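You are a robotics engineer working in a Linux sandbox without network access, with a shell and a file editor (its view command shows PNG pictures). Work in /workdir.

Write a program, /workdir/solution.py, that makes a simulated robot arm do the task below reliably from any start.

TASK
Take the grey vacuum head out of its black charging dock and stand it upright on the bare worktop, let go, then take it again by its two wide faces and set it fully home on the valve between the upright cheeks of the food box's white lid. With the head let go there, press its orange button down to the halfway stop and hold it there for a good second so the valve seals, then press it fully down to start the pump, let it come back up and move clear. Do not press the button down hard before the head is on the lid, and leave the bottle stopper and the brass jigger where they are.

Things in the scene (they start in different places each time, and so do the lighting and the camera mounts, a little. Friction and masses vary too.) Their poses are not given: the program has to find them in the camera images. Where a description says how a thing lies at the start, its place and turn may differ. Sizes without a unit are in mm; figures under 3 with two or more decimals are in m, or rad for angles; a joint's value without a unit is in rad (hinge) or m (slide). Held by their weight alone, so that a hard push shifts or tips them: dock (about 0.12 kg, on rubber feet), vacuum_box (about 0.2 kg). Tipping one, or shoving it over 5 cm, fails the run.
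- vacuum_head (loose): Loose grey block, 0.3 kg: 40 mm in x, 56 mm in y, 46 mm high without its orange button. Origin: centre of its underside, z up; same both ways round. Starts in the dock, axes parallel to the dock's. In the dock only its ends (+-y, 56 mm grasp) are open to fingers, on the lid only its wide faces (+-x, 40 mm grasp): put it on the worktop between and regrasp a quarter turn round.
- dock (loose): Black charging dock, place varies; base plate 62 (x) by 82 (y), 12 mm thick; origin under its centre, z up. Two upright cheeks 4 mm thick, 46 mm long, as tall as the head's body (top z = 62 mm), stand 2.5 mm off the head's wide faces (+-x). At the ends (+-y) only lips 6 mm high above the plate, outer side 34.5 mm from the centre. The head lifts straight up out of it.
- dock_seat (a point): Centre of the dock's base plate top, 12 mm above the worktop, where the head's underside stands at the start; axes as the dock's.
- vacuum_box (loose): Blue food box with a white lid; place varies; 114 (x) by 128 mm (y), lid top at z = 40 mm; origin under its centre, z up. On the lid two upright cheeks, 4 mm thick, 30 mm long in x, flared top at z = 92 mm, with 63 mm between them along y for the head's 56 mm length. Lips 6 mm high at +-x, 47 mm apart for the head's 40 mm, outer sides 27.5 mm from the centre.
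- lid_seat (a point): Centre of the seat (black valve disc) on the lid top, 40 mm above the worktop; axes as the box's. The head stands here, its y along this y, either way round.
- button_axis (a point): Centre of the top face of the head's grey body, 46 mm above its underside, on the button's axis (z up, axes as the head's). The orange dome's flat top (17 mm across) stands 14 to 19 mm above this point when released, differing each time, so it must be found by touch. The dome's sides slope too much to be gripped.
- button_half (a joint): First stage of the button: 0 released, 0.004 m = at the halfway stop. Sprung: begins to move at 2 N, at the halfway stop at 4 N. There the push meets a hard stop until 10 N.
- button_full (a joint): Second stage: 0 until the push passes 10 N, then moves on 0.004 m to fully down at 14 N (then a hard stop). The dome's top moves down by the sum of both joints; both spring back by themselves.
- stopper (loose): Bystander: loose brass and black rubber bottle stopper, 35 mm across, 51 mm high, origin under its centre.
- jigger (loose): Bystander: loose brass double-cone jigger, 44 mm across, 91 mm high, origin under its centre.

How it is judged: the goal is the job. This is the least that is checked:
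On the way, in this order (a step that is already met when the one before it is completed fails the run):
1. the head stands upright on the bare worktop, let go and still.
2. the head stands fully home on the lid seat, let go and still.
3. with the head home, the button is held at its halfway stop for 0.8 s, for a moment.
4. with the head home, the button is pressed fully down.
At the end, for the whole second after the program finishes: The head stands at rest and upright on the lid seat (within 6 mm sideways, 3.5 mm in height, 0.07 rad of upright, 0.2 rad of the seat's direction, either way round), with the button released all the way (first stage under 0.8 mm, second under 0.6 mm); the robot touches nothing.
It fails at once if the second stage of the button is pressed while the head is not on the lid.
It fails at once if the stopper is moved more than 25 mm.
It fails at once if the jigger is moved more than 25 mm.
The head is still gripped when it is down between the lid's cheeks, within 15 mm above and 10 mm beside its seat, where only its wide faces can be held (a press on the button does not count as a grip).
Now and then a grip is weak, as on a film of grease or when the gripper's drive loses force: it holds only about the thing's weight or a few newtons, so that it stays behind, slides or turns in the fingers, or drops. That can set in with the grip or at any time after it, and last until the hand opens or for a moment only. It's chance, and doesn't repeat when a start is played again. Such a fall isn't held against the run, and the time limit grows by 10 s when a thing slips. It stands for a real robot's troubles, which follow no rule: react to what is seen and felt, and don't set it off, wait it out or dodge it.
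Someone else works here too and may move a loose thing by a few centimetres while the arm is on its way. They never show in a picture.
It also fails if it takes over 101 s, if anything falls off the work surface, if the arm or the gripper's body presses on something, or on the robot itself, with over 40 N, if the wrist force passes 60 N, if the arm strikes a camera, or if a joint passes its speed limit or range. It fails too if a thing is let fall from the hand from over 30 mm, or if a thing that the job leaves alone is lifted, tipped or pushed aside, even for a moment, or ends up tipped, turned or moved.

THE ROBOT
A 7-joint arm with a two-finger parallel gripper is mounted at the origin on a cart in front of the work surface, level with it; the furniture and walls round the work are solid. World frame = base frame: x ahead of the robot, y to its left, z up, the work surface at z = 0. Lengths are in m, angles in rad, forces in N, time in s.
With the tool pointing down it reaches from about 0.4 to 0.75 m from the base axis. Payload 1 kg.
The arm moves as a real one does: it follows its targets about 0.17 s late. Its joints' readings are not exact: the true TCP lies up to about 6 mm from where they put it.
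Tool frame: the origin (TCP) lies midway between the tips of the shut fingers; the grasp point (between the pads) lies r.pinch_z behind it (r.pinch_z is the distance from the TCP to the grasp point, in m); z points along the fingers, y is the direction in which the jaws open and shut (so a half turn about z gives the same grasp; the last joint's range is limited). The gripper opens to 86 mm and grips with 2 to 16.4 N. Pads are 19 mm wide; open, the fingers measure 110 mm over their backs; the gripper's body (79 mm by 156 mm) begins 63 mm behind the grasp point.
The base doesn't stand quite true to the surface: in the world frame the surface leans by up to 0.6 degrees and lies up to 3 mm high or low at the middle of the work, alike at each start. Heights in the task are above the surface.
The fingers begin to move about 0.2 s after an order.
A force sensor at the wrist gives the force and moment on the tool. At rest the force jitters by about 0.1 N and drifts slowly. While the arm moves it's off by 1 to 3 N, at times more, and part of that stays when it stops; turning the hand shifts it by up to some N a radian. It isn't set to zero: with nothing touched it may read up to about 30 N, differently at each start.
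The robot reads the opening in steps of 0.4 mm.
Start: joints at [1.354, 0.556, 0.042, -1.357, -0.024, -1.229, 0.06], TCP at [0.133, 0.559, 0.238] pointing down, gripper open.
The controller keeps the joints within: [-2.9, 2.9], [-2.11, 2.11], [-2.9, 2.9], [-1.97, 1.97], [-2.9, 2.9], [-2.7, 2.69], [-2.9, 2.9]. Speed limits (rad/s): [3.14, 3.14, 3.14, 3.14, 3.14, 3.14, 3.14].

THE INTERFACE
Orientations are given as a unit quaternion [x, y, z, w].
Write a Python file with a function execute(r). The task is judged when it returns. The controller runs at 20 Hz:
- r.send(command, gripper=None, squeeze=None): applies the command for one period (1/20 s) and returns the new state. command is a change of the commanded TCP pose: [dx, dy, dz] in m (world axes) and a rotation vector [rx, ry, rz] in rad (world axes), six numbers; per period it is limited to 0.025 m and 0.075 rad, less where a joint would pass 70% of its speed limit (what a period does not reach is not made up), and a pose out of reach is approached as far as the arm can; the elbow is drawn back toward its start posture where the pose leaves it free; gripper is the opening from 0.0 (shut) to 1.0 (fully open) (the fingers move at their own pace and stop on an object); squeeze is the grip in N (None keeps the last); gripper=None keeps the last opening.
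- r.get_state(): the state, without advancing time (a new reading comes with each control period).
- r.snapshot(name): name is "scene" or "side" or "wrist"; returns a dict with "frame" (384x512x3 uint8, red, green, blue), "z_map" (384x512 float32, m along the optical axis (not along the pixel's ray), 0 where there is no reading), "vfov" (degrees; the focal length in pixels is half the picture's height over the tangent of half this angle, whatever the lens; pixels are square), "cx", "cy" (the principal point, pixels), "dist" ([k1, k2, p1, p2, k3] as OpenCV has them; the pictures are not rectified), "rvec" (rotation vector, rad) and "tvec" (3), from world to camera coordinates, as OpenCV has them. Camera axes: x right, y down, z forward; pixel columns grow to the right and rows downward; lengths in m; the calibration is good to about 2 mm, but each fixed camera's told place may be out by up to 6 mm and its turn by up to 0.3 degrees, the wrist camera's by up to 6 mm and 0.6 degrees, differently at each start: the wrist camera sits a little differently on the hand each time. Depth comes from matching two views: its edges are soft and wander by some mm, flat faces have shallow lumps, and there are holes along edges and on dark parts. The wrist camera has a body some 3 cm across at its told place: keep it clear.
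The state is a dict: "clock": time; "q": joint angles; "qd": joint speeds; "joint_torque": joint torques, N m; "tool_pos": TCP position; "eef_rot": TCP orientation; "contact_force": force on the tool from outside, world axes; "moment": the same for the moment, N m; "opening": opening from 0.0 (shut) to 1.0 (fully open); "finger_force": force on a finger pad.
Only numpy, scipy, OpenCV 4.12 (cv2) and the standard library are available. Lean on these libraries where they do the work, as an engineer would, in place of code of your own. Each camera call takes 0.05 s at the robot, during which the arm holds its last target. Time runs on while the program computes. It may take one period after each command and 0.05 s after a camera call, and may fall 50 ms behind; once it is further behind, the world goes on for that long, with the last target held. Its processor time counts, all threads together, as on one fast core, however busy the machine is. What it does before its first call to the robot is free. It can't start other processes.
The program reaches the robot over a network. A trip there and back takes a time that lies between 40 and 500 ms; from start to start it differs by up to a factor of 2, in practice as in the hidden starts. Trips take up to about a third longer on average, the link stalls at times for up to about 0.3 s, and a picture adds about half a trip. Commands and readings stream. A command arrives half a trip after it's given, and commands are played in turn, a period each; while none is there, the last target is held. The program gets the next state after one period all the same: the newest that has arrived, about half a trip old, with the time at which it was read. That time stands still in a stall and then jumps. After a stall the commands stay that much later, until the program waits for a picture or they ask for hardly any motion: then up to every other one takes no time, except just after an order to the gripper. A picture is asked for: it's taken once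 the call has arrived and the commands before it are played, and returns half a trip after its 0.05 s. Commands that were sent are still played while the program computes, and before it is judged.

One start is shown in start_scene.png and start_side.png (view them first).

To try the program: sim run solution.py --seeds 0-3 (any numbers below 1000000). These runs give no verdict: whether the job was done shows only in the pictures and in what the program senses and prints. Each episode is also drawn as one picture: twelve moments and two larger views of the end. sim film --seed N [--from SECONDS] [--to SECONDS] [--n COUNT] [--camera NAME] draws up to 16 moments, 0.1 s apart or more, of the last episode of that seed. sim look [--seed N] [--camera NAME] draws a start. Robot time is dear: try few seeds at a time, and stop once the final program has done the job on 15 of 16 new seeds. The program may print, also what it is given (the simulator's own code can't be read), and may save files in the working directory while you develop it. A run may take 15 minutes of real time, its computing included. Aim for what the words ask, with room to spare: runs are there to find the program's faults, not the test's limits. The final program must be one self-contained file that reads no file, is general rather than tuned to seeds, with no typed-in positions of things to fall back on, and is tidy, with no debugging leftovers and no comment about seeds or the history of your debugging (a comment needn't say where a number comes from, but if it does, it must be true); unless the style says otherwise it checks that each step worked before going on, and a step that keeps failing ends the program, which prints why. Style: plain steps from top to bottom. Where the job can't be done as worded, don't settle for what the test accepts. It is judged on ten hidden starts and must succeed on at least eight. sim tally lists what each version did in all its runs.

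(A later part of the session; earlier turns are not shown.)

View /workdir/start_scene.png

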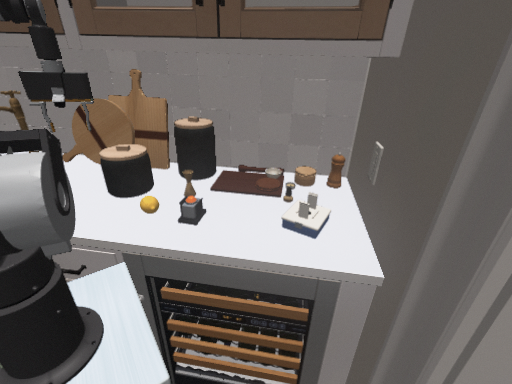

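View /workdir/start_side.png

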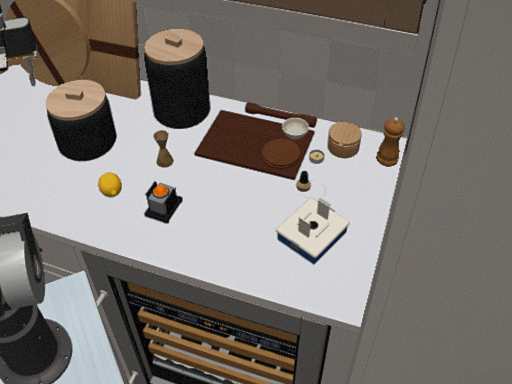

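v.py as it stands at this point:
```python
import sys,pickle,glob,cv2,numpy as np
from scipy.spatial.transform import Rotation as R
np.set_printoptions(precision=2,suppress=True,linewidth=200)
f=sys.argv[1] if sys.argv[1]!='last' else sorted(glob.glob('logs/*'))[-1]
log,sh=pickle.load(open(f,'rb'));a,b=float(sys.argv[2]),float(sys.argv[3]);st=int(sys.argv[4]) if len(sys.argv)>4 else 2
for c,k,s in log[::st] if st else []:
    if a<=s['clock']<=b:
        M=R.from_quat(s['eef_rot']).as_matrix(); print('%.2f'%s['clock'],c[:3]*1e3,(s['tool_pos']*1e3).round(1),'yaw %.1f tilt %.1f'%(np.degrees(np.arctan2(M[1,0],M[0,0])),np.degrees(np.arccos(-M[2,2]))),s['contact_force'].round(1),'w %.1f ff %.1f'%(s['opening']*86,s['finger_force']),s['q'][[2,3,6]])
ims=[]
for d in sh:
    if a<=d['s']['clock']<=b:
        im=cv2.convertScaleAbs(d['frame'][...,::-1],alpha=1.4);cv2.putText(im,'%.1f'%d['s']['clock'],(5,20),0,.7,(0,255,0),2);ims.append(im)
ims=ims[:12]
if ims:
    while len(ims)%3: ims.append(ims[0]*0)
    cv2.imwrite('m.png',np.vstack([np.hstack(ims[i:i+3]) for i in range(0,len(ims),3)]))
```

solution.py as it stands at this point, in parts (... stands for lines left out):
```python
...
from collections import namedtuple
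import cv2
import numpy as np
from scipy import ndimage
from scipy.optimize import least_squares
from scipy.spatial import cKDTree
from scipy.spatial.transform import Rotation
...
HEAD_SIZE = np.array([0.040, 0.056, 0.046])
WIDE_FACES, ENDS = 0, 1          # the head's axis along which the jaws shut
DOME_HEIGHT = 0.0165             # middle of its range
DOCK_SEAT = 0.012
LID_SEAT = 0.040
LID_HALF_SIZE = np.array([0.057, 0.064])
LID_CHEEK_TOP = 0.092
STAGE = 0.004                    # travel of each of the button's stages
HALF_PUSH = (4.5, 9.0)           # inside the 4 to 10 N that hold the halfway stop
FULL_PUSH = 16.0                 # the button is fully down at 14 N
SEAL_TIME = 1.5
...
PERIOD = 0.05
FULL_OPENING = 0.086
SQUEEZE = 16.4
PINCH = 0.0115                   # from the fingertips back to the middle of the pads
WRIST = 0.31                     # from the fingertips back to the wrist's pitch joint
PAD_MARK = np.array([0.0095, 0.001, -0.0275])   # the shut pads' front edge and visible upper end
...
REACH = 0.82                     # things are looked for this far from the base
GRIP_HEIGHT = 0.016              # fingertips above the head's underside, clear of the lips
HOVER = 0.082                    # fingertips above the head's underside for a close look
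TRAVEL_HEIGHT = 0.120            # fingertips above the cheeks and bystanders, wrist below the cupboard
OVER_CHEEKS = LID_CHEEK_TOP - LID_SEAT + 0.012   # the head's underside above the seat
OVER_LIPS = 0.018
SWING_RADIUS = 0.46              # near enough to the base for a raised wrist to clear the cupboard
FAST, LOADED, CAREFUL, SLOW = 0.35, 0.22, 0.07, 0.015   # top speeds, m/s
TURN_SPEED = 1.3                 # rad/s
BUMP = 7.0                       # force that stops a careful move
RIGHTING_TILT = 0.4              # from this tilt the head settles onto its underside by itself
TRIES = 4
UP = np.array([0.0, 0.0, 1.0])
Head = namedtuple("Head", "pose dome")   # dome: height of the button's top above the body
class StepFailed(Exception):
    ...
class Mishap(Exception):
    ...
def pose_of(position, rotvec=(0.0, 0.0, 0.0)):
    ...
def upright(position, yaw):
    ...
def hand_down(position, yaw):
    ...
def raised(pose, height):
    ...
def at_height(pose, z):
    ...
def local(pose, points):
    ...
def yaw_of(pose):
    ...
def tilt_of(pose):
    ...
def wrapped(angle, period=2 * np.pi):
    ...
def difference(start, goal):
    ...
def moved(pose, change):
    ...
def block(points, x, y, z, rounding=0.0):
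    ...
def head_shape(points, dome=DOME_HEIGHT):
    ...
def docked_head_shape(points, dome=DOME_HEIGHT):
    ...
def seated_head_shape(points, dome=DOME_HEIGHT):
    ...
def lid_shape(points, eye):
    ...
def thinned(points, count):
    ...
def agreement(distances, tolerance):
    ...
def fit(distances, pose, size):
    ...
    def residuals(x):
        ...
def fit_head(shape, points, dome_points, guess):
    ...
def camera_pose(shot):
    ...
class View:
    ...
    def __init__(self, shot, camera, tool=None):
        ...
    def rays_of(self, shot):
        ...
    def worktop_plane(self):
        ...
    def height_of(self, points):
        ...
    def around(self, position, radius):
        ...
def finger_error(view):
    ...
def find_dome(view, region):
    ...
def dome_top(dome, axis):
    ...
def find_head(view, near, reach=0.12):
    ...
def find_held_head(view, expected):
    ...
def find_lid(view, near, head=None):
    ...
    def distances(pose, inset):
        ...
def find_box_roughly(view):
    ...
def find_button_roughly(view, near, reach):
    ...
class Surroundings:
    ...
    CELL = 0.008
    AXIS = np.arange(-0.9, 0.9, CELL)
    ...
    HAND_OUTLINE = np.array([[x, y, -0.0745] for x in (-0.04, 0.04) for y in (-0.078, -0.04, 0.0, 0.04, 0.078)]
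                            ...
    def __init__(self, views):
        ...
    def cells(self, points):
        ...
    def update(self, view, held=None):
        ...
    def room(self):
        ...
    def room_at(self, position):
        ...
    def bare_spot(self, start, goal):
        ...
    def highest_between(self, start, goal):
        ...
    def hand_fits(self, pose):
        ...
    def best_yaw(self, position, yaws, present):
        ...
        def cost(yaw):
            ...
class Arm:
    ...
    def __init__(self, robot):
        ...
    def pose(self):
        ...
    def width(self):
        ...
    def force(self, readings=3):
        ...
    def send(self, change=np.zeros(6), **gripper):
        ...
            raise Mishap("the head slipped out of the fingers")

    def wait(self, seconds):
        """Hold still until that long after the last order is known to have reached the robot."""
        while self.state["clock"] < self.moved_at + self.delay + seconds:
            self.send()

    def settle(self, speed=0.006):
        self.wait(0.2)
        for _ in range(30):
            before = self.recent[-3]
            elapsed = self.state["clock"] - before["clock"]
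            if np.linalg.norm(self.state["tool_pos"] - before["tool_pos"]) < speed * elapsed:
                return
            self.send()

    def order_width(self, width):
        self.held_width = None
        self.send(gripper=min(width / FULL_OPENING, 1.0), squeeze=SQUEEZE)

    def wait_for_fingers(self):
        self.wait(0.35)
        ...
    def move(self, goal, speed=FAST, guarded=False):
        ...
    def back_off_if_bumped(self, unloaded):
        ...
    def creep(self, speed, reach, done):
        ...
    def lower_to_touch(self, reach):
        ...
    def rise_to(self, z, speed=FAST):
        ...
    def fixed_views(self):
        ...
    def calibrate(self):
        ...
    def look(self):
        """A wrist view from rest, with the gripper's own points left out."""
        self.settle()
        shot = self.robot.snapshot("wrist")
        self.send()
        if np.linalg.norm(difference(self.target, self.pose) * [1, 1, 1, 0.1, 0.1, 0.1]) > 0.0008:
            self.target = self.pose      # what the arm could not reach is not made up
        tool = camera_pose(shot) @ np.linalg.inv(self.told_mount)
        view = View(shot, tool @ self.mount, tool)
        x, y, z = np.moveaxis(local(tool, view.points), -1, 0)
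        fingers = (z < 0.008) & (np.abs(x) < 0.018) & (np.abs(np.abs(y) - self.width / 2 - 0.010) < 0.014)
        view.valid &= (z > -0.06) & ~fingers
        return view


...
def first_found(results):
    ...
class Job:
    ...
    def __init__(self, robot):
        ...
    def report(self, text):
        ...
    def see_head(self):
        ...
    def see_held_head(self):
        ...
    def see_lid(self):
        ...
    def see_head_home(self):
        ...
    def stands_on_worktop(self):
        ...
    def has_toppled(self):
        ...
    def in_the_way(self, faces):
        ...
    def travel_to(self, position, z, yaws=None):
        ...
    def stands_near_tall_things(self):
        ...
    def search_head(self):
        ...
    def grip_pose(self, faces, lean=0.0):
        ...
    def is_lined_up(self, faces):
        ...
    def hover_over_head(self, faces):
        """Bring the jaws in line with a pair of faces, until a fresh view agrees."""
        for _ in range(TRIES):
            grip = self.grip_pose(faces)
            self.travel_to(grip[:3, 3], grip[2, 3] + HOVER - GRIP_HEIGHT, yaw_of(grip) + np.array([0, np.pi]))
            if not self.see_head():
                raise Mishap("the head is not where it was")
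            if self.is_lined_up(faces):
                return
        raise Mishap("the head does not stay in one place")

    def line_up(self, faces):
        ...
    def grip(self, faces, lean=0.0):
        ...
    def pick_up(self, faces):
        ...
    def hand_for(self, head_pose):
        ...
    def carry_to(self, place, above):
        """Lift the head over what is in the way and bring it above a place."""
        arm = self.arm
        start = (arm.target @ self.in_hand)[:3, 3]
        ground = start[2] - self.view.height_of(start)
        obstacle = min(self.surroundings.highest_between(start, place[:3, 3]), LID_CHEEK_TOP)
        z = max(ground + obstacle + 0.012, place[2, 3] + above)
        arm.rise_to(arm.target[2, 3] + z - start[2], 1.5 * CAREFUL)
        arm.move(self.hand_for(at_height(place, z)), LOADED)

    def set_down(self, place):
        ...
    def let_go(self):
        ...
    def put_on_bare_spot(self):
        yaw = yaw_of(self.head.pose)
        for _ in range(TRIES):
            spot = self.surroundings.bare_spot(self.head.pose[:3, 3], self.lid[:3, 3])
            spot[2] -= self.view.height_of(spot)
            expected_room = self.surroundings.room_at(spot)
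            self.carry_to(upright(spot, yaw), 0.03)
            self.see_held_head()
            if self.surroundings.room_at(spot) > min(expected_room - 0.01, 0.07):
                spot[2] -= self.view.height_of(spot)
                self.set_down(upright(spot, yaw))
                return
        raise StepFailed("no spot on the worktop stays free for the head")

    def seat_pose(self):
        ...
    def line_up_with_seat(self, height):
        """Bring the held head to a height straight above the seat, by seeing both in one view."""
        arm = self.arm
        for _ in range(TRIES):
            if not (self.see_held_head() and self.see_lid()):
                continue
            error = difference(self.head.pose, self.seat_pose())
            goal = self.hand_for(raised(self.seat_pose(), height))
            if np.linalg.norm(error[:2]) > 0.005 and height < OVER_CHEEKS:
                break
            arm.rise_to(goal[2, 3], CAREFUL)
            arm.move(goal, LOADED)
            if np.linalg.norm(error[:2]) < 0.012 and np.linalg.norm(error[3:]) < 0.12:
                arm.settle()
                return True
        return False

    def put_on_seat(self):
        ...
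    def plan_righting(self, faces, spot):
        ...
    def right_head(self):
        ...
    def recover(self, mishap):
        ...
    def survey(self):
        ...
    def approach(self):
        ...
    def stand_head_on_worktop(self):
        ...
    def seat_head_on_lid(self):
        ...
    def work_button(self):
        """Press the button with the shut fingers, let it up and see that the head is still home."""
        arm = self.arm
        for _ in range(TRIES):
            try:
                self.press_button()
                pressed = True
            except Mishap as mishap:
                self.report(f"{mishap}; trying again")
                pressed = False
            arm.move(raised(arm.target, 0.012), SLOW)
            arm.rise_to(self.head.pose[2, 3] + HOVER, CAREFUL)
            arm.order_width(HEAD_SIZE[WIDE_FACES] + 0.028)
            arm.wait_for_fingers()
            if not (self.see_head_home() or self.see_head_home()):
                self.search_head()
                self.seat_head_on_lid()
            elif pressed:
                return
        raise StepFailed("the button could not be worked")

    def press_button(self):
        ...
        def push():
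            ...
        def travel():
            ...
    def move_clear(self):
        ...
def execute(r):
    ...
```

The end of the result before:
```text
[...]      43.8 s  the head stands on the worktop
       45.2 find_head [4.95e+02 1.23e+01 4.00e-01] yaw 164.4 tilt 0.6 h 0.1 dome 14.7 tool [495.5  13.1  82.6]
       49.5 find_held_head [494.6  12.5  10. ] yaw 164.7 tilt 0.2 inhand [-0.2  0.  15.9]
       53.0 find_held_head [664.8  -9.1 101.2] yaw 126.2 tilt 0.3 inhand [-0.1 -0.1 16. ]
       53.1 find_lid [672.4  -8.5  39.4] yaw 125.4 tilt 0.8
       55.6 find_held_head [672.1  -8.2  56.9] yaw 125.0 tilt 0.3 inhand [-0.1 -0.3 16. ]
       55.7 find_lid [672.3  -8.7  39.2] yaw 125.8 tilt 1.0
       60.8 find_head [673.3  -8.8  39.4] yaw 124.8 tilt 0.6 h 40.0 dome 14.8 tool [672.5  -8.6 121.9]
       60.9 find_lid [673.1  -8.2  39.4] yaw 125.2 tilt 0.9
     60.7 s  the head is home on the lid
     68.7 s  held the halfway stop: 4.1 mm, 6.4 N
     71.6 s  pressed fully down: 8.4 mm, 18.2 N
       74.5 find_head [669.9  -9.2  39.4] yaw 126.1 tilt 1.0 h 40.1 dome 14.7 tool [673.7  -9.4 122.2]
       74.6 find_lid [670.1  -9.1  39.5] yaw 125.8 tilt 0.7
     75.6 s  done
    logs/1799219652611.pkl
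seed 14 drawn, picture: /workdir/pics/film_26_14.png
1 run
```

```bash
cd /workdir; python3 - <<'E'
s=open('solution.py').read()
def rep(a,b):
    global s
    assert a in s,a
    s=s.replace(a,b)
def between(a,b,new):
    global s
    i=s.index(a);j=s.index(b,i) if b else len(s);s=s[:i]+new+s[j:]
between("    def settle(","    def order_width",'''    def is_slower_than(self, speed):
        before = self.recent[-3]
        elapsed = self.state["clock"] - before["clock"]
        return np.linalg.norm(self.state["tool_pos"] - before["tool_pos"]) < speed * elapsed

    def settle(self):
        """Wait until the arm has come to rest, a little longer if that is not at its target."""
        self.wait(0.2)
        for periods in range(30):
            arrived = np.linalg.norm(self.state["tool_pos"] - self.target[:3, 3]) < 0.002
            if self.is_slower_than(0.006) and (arrived or periods >= 8):
                return
            self.send()

''')
between("        if np.linalg.norm(difference(self.target, self.pose)","        tool = camera_pose(shot) @",'''        shortfall = np.linalg.norm(difference(self.target, self.pose) * [1, 1, 1, 0.1, 0.1, 0.1])
        if shortfall > 0.0008 and self.is_slower_than(0.003):
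            self.target = self.pose      # what the arm could not reach is not made up
''')
rep('''        arm.rise_to(arm.target[2, 3] + z - start[2], 1.5 * CAREFUL)
''','''        if z > start[2] + 0.01:
            arm.rise_to(arm.target[2, 3] + z - start[2], 1.5 * CAREFUL)
            self.see_held_head()         # if it has slid in the fingers, the hand must go higher
        arm.rise_to(arm.target[2, 3] + z - (arm.target @ self.in_hand)[2, 3], CAREFUL)
''')
rep('''            error = difference(self.head.pose, self.seat_pose())
''','''            if tilt_of(self.in_hand) < np.pi - 0.4:
                raise Mishap("the head has turned in the fingers")
            error = difference(self.head.pose, self.seat_pose())
''')
rep('''        for _ in range(TRIES):
            if arm.held_width is None:
                break
            try:
                self.put_on_bare_spot()
''','''        for _ in range(TRIES):
            if arm.held_width is None:
                break
            try:
                if self.has_toppled():
                    arm.lower_to_touch(arm.target[2, 3] - 0.01)
                    arm.held_width = None
                else:
                    self.put_on_bare_spot()
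''')
rep('''        for _ in range(TRIES):
            try:
                self.press_button()
''','''        released = self.head.dome
        for _ in range(TRIES):
            try:
                self.press_button()
''')
rep("            elif pressed:","            elif pressed and self.head.dome > released - 0.002:")
rep("let it up and see that the head is still home","let it up and see that all is in place")
open('solution.py','w').write(s)
E
cat > drop.py <<'E'

_send=Arm.send
_D={'n':0,'left':0,'done':False}
def _s(self,change=np.zeros(6),**g):
    if not _D['done'] and self.held_width and _COND(self,change):
        _D['n']+=1
        if _D['n']>=_N: _D['done']=True;_D['left']=5; g=dict(gripper=(self.width+.003)/.086); print('HARNESS drop',self.state['clock'],self.pose[:3,3])
    elif _D['left']:
        _D['left']-=1
        if not _D['left']: g=dict(gripper=0.)
    _send(self,change,**g)
Arm.send=_s
E
mk(){ (cat solution.py; echo "_N=$2;_COND=lambda a,c: $3"; cat drop.py dbg.py) > $1; }
mk dev_d1.py 6 "a.held_width>.05 and np.hypot(*c[:2])>.003"; mk dev_d2.py 13 "a.held_width<.05 and np.hypot(*c[:2])>.003"; mk dev_d3.py 1 "a.held_width<.05 and c[2]<-.002 and a.target[2,3]<.115"
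sim run dev_d1.py --seeds 16; sim run dev_d2.py --seeds 17; sim run dev_d3.py --seeds 18
```

```text
seed 16: ran (68.97 s, 1.02 s of it while the program computed)
  peaks (forces smoothed over 0.04 s; joint_speed as a share of its limit): {'wrist_N': 19.71, 'joint_speed': 0.67}; upsets: ['vacuum_box was moved 20 mm at 15.0 s']
  printed:
       1.2 finger_error [-3.5 -1.6 -3.3]
       5.1 find_head [414.6 233.9  14.6] yaw 149.4 tilt 0.2 h 12.5 dome 18.1 tool [414.2 226.4 120.3]
       8.2 find_head [413.6 233.6  14.9] yaw 149.9 tilt 1.2 h 12.7 dome 18.0 tool [415.  233.8  96.5]
       12.3 find_held_head [414.  233.1  26.1] yaw 150.3 tilt 0.9 inhand [-0.  -0.1 14.8]
       14.3 find_held_head [415.3 233.9  93.6] yaw 150.1 tilt 0.8 inhand [-0.  -0.  14.8]
    HARNESS drop 14.6583 [0.41595114 0.23113569 0.10748562]
     15.3 s  the head slipped out of the fingers; trying again
       18.1 find_head [482.9 144.2  21.3] yaw 116.8 tilt 90.3 h 20.2 dome 18.3 tool [482.  141.2 119.1]
       19.5 find_head [483.4 144.6  21.2] yaw 47.4 tilt 90.0 h 20.0 dome 18.3 tool [505.8 127.5  79.5]
       32.7 find_head [4.898e+02 1.430e+01 4.000e-01] yaw 75.4 tilt 0.3 h 0.2 dome 18.0 tool [487.7  14.7 120.3]
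     32.7 s  the head stands on the worktop
       35.6 find_head [4.892e+02 1.380e+01 4.000e-01] yaw 76.9 tilt 0.5 h 0.2 dome 18.0 tool [490.3  14.8  82.2]
       39.9 find_held_head [489.3  13.5  11.6] yaw 75.2 tilt 0.5 inhand [ 0.2  0.2 14.7]
       42.0 find_held_head [489.8  13.6 104.2] yaw 75.0 tilt 0.7 inhand [ 0.2  0.5 14.7]
       44.5 find_held_head [620.1  11.7 103.9] yaw 162.6 tilt 0.1 inhand [ 0.1  0.3 14.7]
       44.6 find_lid [640.1  11.1  39.6] yaw 161.5 tilt 0.6
       46.2 find_held_head [639.9  11.3 103.5] yaw 161.4 tilt 0.2 inhand [ 0.1  0.1 14.8]
       46.3 find_lid [640.3  11.1  39.4] yaw 161.9 tilt 0.5
       48.6 find_held_head [640.2  11.2  57.3] yaw 161.8 tilt 0.3 inhand [ 0.1  0.4 14.8]
       48.7 find_lid [640.   11.1  39.3] yaw 161.7 tilt 0.8
       53.6 find_head [641.7  10.5  39.5] yaw 162.4 tilt 0.3 h 40.1 dome 18.2 tool [640.2  11.2 120.5]
       53.7 find_lid [641.1  10.9  39.5] yaw 161.7 tilt 0.4
     53.5 s  the head is home on the lid
     61.0 s  held the halfway stop: 4.1 mm, 6.2 N
     63.5 s  pressed fully down: 8.4 mm, 18.9 N
       66.4 find_head [639.3  10.4  39.5] yaw 162.5 tilt 0.1 h 40.1 dome 18.3 tool [642.1  10.7 121.8]
       66.5 find_lid [639.2  10.5  39.5] yaw 161.7 tilt 0.4
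     67.5 s  done
    logs/1799219760304.pkl
seed 16 drawn, picture: /workdir/pics/film_27_16.png
1 run
seed 17: ran (38.69 s, 0.47 s of it while the program computed)
  peaks (forces smoothed over 0.04 s; joint_speed as a share of its limit): {'wrist_N': 9.67, 'joint_speed': 0.37}
  printed:
       1.2 finger_error [ 3.2 -1.4 -4.1]
       4.9 find_head [408.5 256.   15.1] yaw 134.5 tilt 0.8 h 12.4 dome 18.4 tool [397.4 246.9 120.2]
       7.5 find_head [407.6 256.3  14.9] yaw 134.8 tilt 0.9 h 12.5 dome 18.3 tool [408.  255.9  96.9]
       11.8 find_held_head [406.9 256.8  25.2] yaw 134.2 tilt 0.6 inhand [ 0.8  0.1 15.9]
       13.5 find_held_head [406.7 256.7  92.8] yaw 134.0 tilt 0.7 inhand [ 0.8  0.2 15.9]
       15.4 find_held_head [504.  112.3  93.3] yaw 134.2 tilt 0.1 inhand [ 0.7  0.2 15.9]
       22.7 find_head [505.8 111.8   1.1] yaw 134.4 tilt 0.1 h 0.1 dome 18.3 tool [504.2 111.8  82.6]
     22.7 s  the head stands on the worktop
       27.1 find_held_head [506.5 112.2  13.2] yaw 134.3 tilt 0.4 inhand [ 0.9  0.2 13.9]
       29.3 find_held_head [507.6 112.5 104.7] yaw 134.2 tilt 0.5 inhand [ 0.8  0.2 13.8]
    HARNESS drop 30.0417 [0.53418744 0.06622473 0.12031957]
     30.8 s  the head slipped out of the fingers; trying again
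       32.9 find_head [603.9 -16.3  51.7] yaw 50.2 tilt 78.5 h 52.1 dome 22.1 tool [594.5 -25.7 120. ]
       36.0 find_head [596.7 -32.   52.3] yaw 67.6 tilt 79.0 h 52.8 dome 19.0 tool [624.9 -33.7 115.7]
       37.3 find_head [596.9 -28.9  51.8] yaw 64.3 tilt 78.7 h 52.4 dome 20.0 tool [622.  -41.9 116.1]
     37.3 s  stopped: the head has toppled where the fingers cannot get round it
    logs/1799219796189.pkl
seed 17 drawn, picture: /workdir/pics/film_28_17.png
1 run
seed 18: ran (69.59 s, 1.32 s of it while the program computed)
  peaks (forces smoothed over 0.04 s; joint_speed as a share of its limit): {'wrist_N': 58.6, 'joint_speed': 0.35}; upsets: ['vacuum_box was moved 35 mm at 3.6 s']
  printed:
       1.2 finger_error [-3.7  0.6 -4. ]
       6.8 find_head [681.2 -44.7  11.4] yaw 113.6 tilt 0.6 h 12.8 dome 14.9 tool [673.8 -37.4 118.6]
       9.0 find_head [681.2 -44.5  11.3] yaw 113.7 tilt 0.8 h 12.7 dome 14.9 tool [680.7 -44.5  92.4]
       13.2 find_held_head [680.9 -44.2  22. ] yaw 115.0 tilt 0.2 inhand [ 0.5 -0.1 15.6]
       14.9 find_held_head [680.9 -43.   86. ] yaw 115.0 tilt 0.2 inhand [ 0.5 -0.1 15.6]
       17.1 find_held_head [520.9 127.4  86.8] yaw 114.9 tilt 0.1 inhand [ 0.4 -0.1 15.6]
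       24.4 find_head [520.2 128.    0.8] yaw 114.5 tilt 0.4 h 0.1 dome 15.0 tool [519.7 128.1  82. ]
     24.4 s  the head stands on the worktop
       28.8 find_held_head [520.  128.2  11.9] yaw 114.9 tilt 0.3 inhand [ 0.4 -0.1 14.4]
       30.8 find_held_head [520.  128.3 103.5] yaw 114.6 tilt 0.3 inhand [ 0.2 -0.1 14.3]
       32.9 find_held_head [383.4 273.9 104.5] yaw 139.7 tilt 0.2 inhand [ 0.3 -0.  14.4]
       33.0 find_lid [422.5 290.   42.6] yaw 138.7 tilt 0.6
       34.6 find_held_head [422.  290.4 106. ] yaw 138.9 tilt 0.3 inhand [ 0.3 -0.1 14.4]
       34.7 find_lid [422.3 289.5  42.2] yaw 138.8 tilt 1.0
    HARNESS drop 35.475 [0.42176862 0.28946521 0.12035131]
     36.2 s  the head slipped out of the fingers; trying again
       38.6 find_head [433.6 284.5  42.3] yaw 139.1 tilt 0.6 h 40.2 dome 15.2 tool [423.2 289.8 120.6]
       40.0 find_head [433.5 284.4  42.3] yaw 137.8 tilt 0.7 h 40.2 dome 15.3 tool [433.2 284.5 124. ]
       44.3 find_held_head [434.2 286.8  52.2] yaw 129.0 tilt 1.3 inhand [ 2.5 -0.5 15.5]
       45.7 find_held_head [433.4 284.8 106.2] yaw 137.5 tilt 0.5 inhand [ 0.7 -0.3 15.4]
       46.9 find_held_head [423.4 288.6 106.4] yaw 129.7 tilt 0.7 inhand [ 0.7  0.2 15.4]
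       47.0 find_lid [429.2 285.5  42.2] yaw 137.9 tilt 1.1
       48.0 find_held_head [428.7 285.7 106. ] yaw 138.5 tilt 0.2 inhand [ 0.7 -0.1 15.4]
       48.1 find_lid [429.  285.5  42.2] yaw 138.1 tilt 0.8
       50.3 find_held_head [429.1 285.7  60.4] yaw 137.9 tilt 0.1 inhand [ 0.7 -0.3 15.5]
       50.4 find_lid [429.2 285.5  42.1] yaw 138.2 tilt 1.1
       55.1 find_head [428.7 286.1  42.4] yaw 137.5 tilt 0.7 h 40.2 dome 15.1 tool [428.4 285.1 121.6]
       55.2 find_lid [429.  285.7  42.3] yaw 138.1 tilt 0.8
     55.0 s  the head is home on the lid
     61.8 s  held the halfway stop: 4.1 mm, 6.8 N
     64.0 s  pressed fully down: 8.4 mm, 19.8 N
       67.1 find_head [426.3 284.4  42.3] yaw 137.4 tilt 0.4 h 40.2 dome 15.2 tool [428.5 285.8 124.2]
       67.2 find_lid [426.5 284.2  42.3] yaw 138.0 tilt 0.9
     68.2 s  done
    logs/1799219857989.pkl
seed 18 drawn, picture: /workdir/pics/film_29_18.png
1 run
```

```bash
cd /workdir; python3 v.py logs/1799219857989.pkl 35 46 3 | cut -c1-120; cp m.png m2.png; python3 v.py logs/1799219796189.pkl 30 40 0
```

View /workdir/m.png

View /workdir/m2.png

```text
35.07 [0. 0. 0.] [421.9 289.7 120.6] yaw 48.5 tilt 0.1 [ -6.8 -11.5  -1.9] w 40.1 ff 16.4 [-0.02 -1.71 -0.21]
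35.23 [0. 0. 0.] [421.8 289.5 120.5] yaw 48.5 tilt 0.1 [ -6.7 -11.6  -1.8] w 40.1 ff 16.4 [-0.02 -1.71 -0.21]
35.38 [ 0.    0.   -1.13] [421.8 289.5 120.4] yaw 48.5 tilt 0.1 [ -6.5 -11.5  -1.8] w 40.1 ff 16.4 [-0.02 -1.71 -0.21]
35.52 [ 0.    0.   -3.39] [421.9 289.5 120.3] yaw 48.5 tilt 0.1 [ -6.5 -11.7  -1.6] w 40.1 ff 16.4 [-0.02 -1.71 -0.21]
35.67 [ 0.    0.   -3.39] [423.  290.3 118.2] yaw 48.5 tilt 0.3 [ -7.1 -11.7  -1.7] w 40.1 ff 16.4 [-0.02 -1.71 -0.21]
35.83 [ 0.    0.   -3.39] [423.9 291.  110.8] yaw 48.5 tilt 0.3 [ -6.9 -11.2   0.4] w 40.8 ff 0.0 [-0.02 -1.72 -0.21]
35.98 [ 0.    0.   -3.39] [424.1 289.8 101.1] yaw 48.4 tilt 0.4 [ -5.7 -11.3   1.5] w 43.0 ff 0.0 [-0.03 -1.72 -0.21]
36.12 [ 0.    0.   -1.13] [422.8 289.8  90.1] yaw 48.6 tilt 0.3 [ -5.2 -12.3   2.4] w 36.8 ff 0.7 [-0.03 -1.73 -0.21]
36.27 [0. 0. 0.] [424.  289.2  88.3] yaw 48.4 tilt 0.3 [-14.9 -14.6  41.1] w 31.0 ff 31.6 [-0.03 -1.73 -0.21]
36.42 [0. 0. 0.] [424.1 289.2  88.2] yaw 48.4 tilt 0.3 [-19.6 -16.3  56. ] w 31.0 ff 38.7 [-0.03 -1.73 -0.21]
36.57 [0. 0. 0.] [425.2 288.8  87.8] yaw 48.8 tilt 0.5 [-16.6 -18.   54.9] w 36.1 ff 28.8 [-0.03 -1.73 -0.22]
36.73 [0. 0. 0.] [424.2 294.9  80.6] yaw 48.6 tilt 0.9 [-8.  -6.9  5.3] w 62.1 ff 2.6 [-0.03 -1.74 -0.22]
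36.87 [0. 0. 0.] [423.1 288.2  74.3] yaw 48.3 tilt 0.3 [ -5.  -12.8   1. ] w 67.9 ff 0.0 [-0.03 -1.74 -0.22]
37.02 [0.   0.   0.75] [422.5 289.   74. ] yaw 48.4 tilt 0.2 [ -5.9 -11.5   1.2] w 67.9 ff 0.0 [-0.03 -1.74 -0.22]
37.17 [0.   0.   4.85] [421.2 290.2  73.8] yaw 48.6 tilt 0.1 [ -6.7 -11.    0.8] w 67.9 ff 0.1 [-0.03 -1.74 -0.22]
37.33 [0.   0.   4.85] [419.5 288.   73.8] yaw 48.5 tilt 0.4 [ -6.4 -11.3   1.1] w 67.9 ff 0.0 [-0.03 -1.74 -0.22]
37.47 [0.   0.   4.85] [418.7 286.9  82.4] yaw 48.5 tilt 0.7 [ -6.4 -11.8   0.6] w 67.9 ff 0.0 [-0.03 -1.74 -0.22]
37.62 [0.   0.   0.75] [421.  288.8  99.2] yaw 48.5 tilt 0.2 [ -7.  -11.    1.3] w 67.9 ff 0.0 [-0.03 -1.72 -0.22]
37.77 [ 0.44  0.01 -0.57] [421.7 289.5 113.8] yaw 48.5 tilt 0.1 [ -6.3 -11.5   0.8] w 67.9 ff 0.0 [-0.04 -1.71 -0.22]
37.92 [0. 0. 0.] [422.  289.8 119.8] yaw 48.5 tilt 0.1 [ -7.2 -11.4   0.8] w 67.9 ff 0.0 [-0.04 -1.71 -0.22]
38.07 [0. 0. 0.] [422.4 290.2 120.4] yaw 48.6 tilt 0.1 [ -6.7 -11.2   1.1] w 67.9 ff 0.0 [-0.04 -1.7  -0.22]
38.23 [0. 0. 0.] [422.8 290.  120.5] yaw 48.6 tilt 0.1 [ -6.5 -11.3   1. ] w 67.9 ff 0.0 [-0.04 -1.7  -0.22]
38.69 [0.   0.   0.72] [423.8 289.3 120.7] yaw 48.4 tilt 0.1 [ -6.6 -11.2   0.8] w 67.9 ff 0.0 [-0.04 -1.7  -0.22]
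38.84 [0.   0.   0.72] [423.8 289.3 120.7] yaw 48.5 tilt 0.1 [ -6.5 -11.2   0.7] w 67.9 ff 0.0 [-0.04 -1.7  -0.22]
38.99 [ 2.15 -1.1   0.  ] [423.4 289.  121.2] yaw 48.4 tilt 0.1 [ -6.4 -11.3   0.8] w 67.9 ff 0.0 [-0.04 -1.7  -0.22]
39.13 [ 0.72 -0.37  0.  ] [423.7 288.9 122. ] yaw 48.6 tilt 0.2 [ -6.9 -10.5   0.3] w 67.9 ff 0.0 [-0.04 -1.7  -0.23]
39.28 [0. 0. 0.] [429.6 285.4 124.2] yaw 48.7 tilt 0.1 [ -6.2 -11.7   0.8] w 67.9 ff 0.0 [-0.04 -1.69 -0.24]
39.44 [0. 0. 0.] [433.1 284.7 125.4] yaw 48.9 tilt 0.2 [ -6.5 -11.4   1.3] w 67.9 ff 0.0 [-0.03 -1.68 -0.25]
39.59 [0. 0. 0.] [433.2 284.4 124.4] yaw 49.1 tilt 0.1 [ -6.6 -11.2   1. ] w 67.9 ff 0.0 [-0.03 -1.68 -0.25]
40.05 [-0.   -0.01 -0.63] [433.4 284.3 123.9] yaw 49.2 tilt 0.1 [ -6.3 -11.4   1.1] w 67.9 ff 0.0 [-0.03 -1.68 -0.25]
40.20 [-0.01 -0.02 -1.58] [433.4 284.3 123.9] yaw 49.2 tilt 0.1 [ -6.6 -11.4   1. ] w 67.9 ff 0.0 [-0.03 -1.68 -0.25]
40.34 [-0.    0.   -0.83] [433.3 284.3 122.5] yaw 49.0 tilt 0.1 [ -6.7 -11.1   0.7] w 67.9 ff 0.0 [-0.03 -1.68 -0.25]
40.50 [-0.   0.  -2.5] [434.6 285.4 119.2] yaw 48.4 tilt 0.1 [ -7.1 -11.3   0.7] w 67.9 ff 0.0 [-0.03 -1.68 -0.24]
40.63 [-0.    0.   -3.33] [436.  285.6 117.4] yaw 48.0 tilt 0.3 [ -6.3 -10.7   1. ] w 67.9 ff 0.0 [-0.04 -1.68 -0.24]
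40.80 [-0.    0.   -3.33] [434.4 284.9 109.6] yaw 47.9 tilt 0.1 [ -6.6 -11.5   0.4] w 67.9 ff 0.0 [-0.04 -1.69 -0.24]
40.94 [-0.    0.   -3.33] [433.8 284.6 100.9] yaw 47.9 tilt 0.1 [ -6.2 -11.3   1.1] w 67.9 ff 0.0 [-0.04 -1.7  -0.24]
41.10 [-0.    0.   -3.33] [433.5 284.5  90.4] yaw 47.8 tilt 0.1 [ -6.  -11.1   0.9] w 67.9 ff 0.0 [-0.04 -1.71 -0.24]
41.24 [-0.   0.  -2.5] [433.4 284.4  81. ] yaw 47.8 tilt 0.0 [ -6.4 -11.1   0.3] w 67.9 ff 0.0 [-0.04 -1.71 -0.24]
41.39 [-0.    0.   -0.83] [433.4 284.3  71.1] yaw 47.8 tilt 0.0 [ -6.9 -11.1   0.9] w 67.9 ff 0.0 [-0.04 -1.72 -0.24]
41.55 [0. 0. 0.] [433.2 284.1  62.5] yaw 47.9 tilt 0.1 [ -6.4 -10.8   0.8] w 67.9 ff 0.0 [-0.04 -1.73 -0.24]
41.68 [0. 0. 0.] [433.2 284.2  59.1] yaw 47.9 tilt 0.0 [ -6.5 -11.4   0.7] w 67.9 ff 0.0 [-0.04 -1.73 -0.24]
41.85 [0. 0. 0.] [433.4 284.3  58.3] yaw 47.9 tilt 0.0 [ -6.6 -11.4   1.1] w 67.9 ff 0.0 [-0.04 -1.73 -0.24]
42.00 [0. 0. 0.] [433.4 284.4  58.1] yaw 47.9 tilt 0.0 [ -6.7 -11.5   1.1] w 67.9 ff 0.0 [-0.04 -1.73 -0.24]
42.14 [0. 0. 0.] [433.3 284.4  58. ] yaw 47.9 tilt 0.1 [ -6.5 -11.4   1. ] w 67.9 ff 0.0 [-0.04 -1.73 -0.24]
42.30 [0. 0. 0.] [433.2 284.4  57.9] yaw 47.9 tilt 0.1 [ -6.5 -11.5   1. ] w 61.7 ff 0.0 [-0.04 -1.73 -0.24]
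42.45 [0. 0. 0.] [433.4 284.3  57.9] yaw 47.9 tilt 0.1 [ -6.  -11.9   2.6] w 40.1 ff 16.4 [-0.04 -1.73 -0.24]
42.59 [0.   0.   0.07] [433.4 284.3  57.9] yaw 47.9 tilt 0.1 [ -6.4 -11.3   1.2] w 40.1 ff 16.4 [-0.04 -1.73 -0.24]
42.75 [0.   0.   0.52] [433.4 284.3  57.9] yaw 47.9 tilt 0.1 [ -6.  -11.7   1.1] w 40.1 ff 16.4 [-0.04 -1.73 -0.24]
42.89 [0.  0.  0.7] [433.5 284.3  57.9] yaw 47.9 tilt 0.1 [ -6.  -11.7   1.1] w 40.1 ff 16.4 [-0.04 -1.73 -0.24]
43.05 [0.  0.  0.7] [433.4 284.3  57.9] yaw 47.9 tilt 0.1 [ -5.4 -11.3   0.6] w 40.1 ff 16.4 [-0.04 -1.73 -0.24]
43.19 [0.  0.  0.7] [431.9 284.   57.9] yaw 47.8 tilt 0.3 [ -5.7 -10.6   0.3] w 40.1 ff 16.4 [-0.04 -1.73 -0.24]
43.34 [0.   0.   0.52] [429.6 281.4  59.1] yaw 47.8 tilt 0.7 [ -7.5 -11.9  -2.1] w 40.1 ff 16.4 [-0.04 -1.73 -0.24]
43.50 [0.   0.   0.07] [430.7 282.2  63.2] yaw 47.8 tilt 0.4 [ -6.9 -11.8  -2.4] w 40.1 ff 16.4 [-0.04 -1.73 -0.24]
43.65 [0. 0. 0.] [432.6 283.3  66.4] yaw 47.7 tilt 0.2 [ -6.3 -11.4  -2.2] w 40.1 ff 16.4 [-0.04 -1.72 -0.24]
43.80 [0. 0. 0.] [432.6 284.1  67.3] yaw 47.8 tilt 0.1 [ -6.5 -11.5  -2.4] w 40.1 ff 16.4 [-0.04 -1.72 -0.24]
43.95 [0. 0. 0.] [432.9 284.3  67.6] yaw 47.8 tilt 0.1 [ -6.4 -11.3  -2.3] w 40.1 ff 16.4 [-0.04 -1.72 -0.24]
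44.36 [0.   0.   2.19] [433.  284.5  67.8] yaw 47.8 tilt 0.1 [ -6.6 -11.3  -2.4] w 40.1 ff 16.4 [-0.04 -1.72 -0.24]
44.50 [0.   0.   5.11] [433.  284.4  68. ] yaw 47.8 tilt 0.1 [ -6.5 -11.3  -2.1] w 40.1 ff 16.4 [-0.04 -1.72 -0.24]
44.66 [0.   0.   5.11] [432.8 283.6  73.6] yaw 47.9 tilt 0.1 [ -6.3 -11.6  -2.4] w 40.1 ff 16.4 [-0.04 -1.72 -0.24]
44.80 [0.   0.   5.11] [433.4 284.2  86.6] yaw 47.9 tilt 0.1 [ -5.4 -11.6  -2.2] w 40.1 ff 16.4 [-0.04 -1.71 -0.24]
44.96 [0.   0.   0.73] [433.4 284.2 102.4] yaw 47.9 tilt 0.1 [ -6.4 -11.3  -2.3] w 40.1 ff 16.4 [-0.04 -1.7  -0.24]
45.11 [0. 0. 0.] [434.  284.6 116.1] yaw 47.9 tilt 0.2 [ -6.1 -11.7  -2.1] w 40.1 ff 16.4 [-0.04 -1.69 -0.24]
45.26 [0. 0. 0.] [433.5 284.3 120.9] yaw 47.9 tilt 0.1 [ -6.2 -11.4  -1.9] w 40.1 ff 16.4 [-0.04 -1.68 -0.24]
45.41 [0. 0. 0.] [433.1 284.  121.3] yaw 47.9 tilt 0.1 [ -6.4 -11.4  -2.2] w 40.1 ff 16.4 [-0.04 -1.68 -0.24]
45.80 [-2.39  0.95 -0.04] [433.4 284.  121.9] yaw 47.9 tilt 0.0 [ -6.5 -11.2  -2.3] w 40.1 ff 16.4 [-0.04 -1.68 -0.24]
45.95 [-2.39  0.95 -0.04] [433.4 284.  121.9] yaw 47.6 tilt 0.0 [ -6.4 -11.3  -2.3] w 40.1 ff 16.4 [-0.04 -1.68 -0.23]
```

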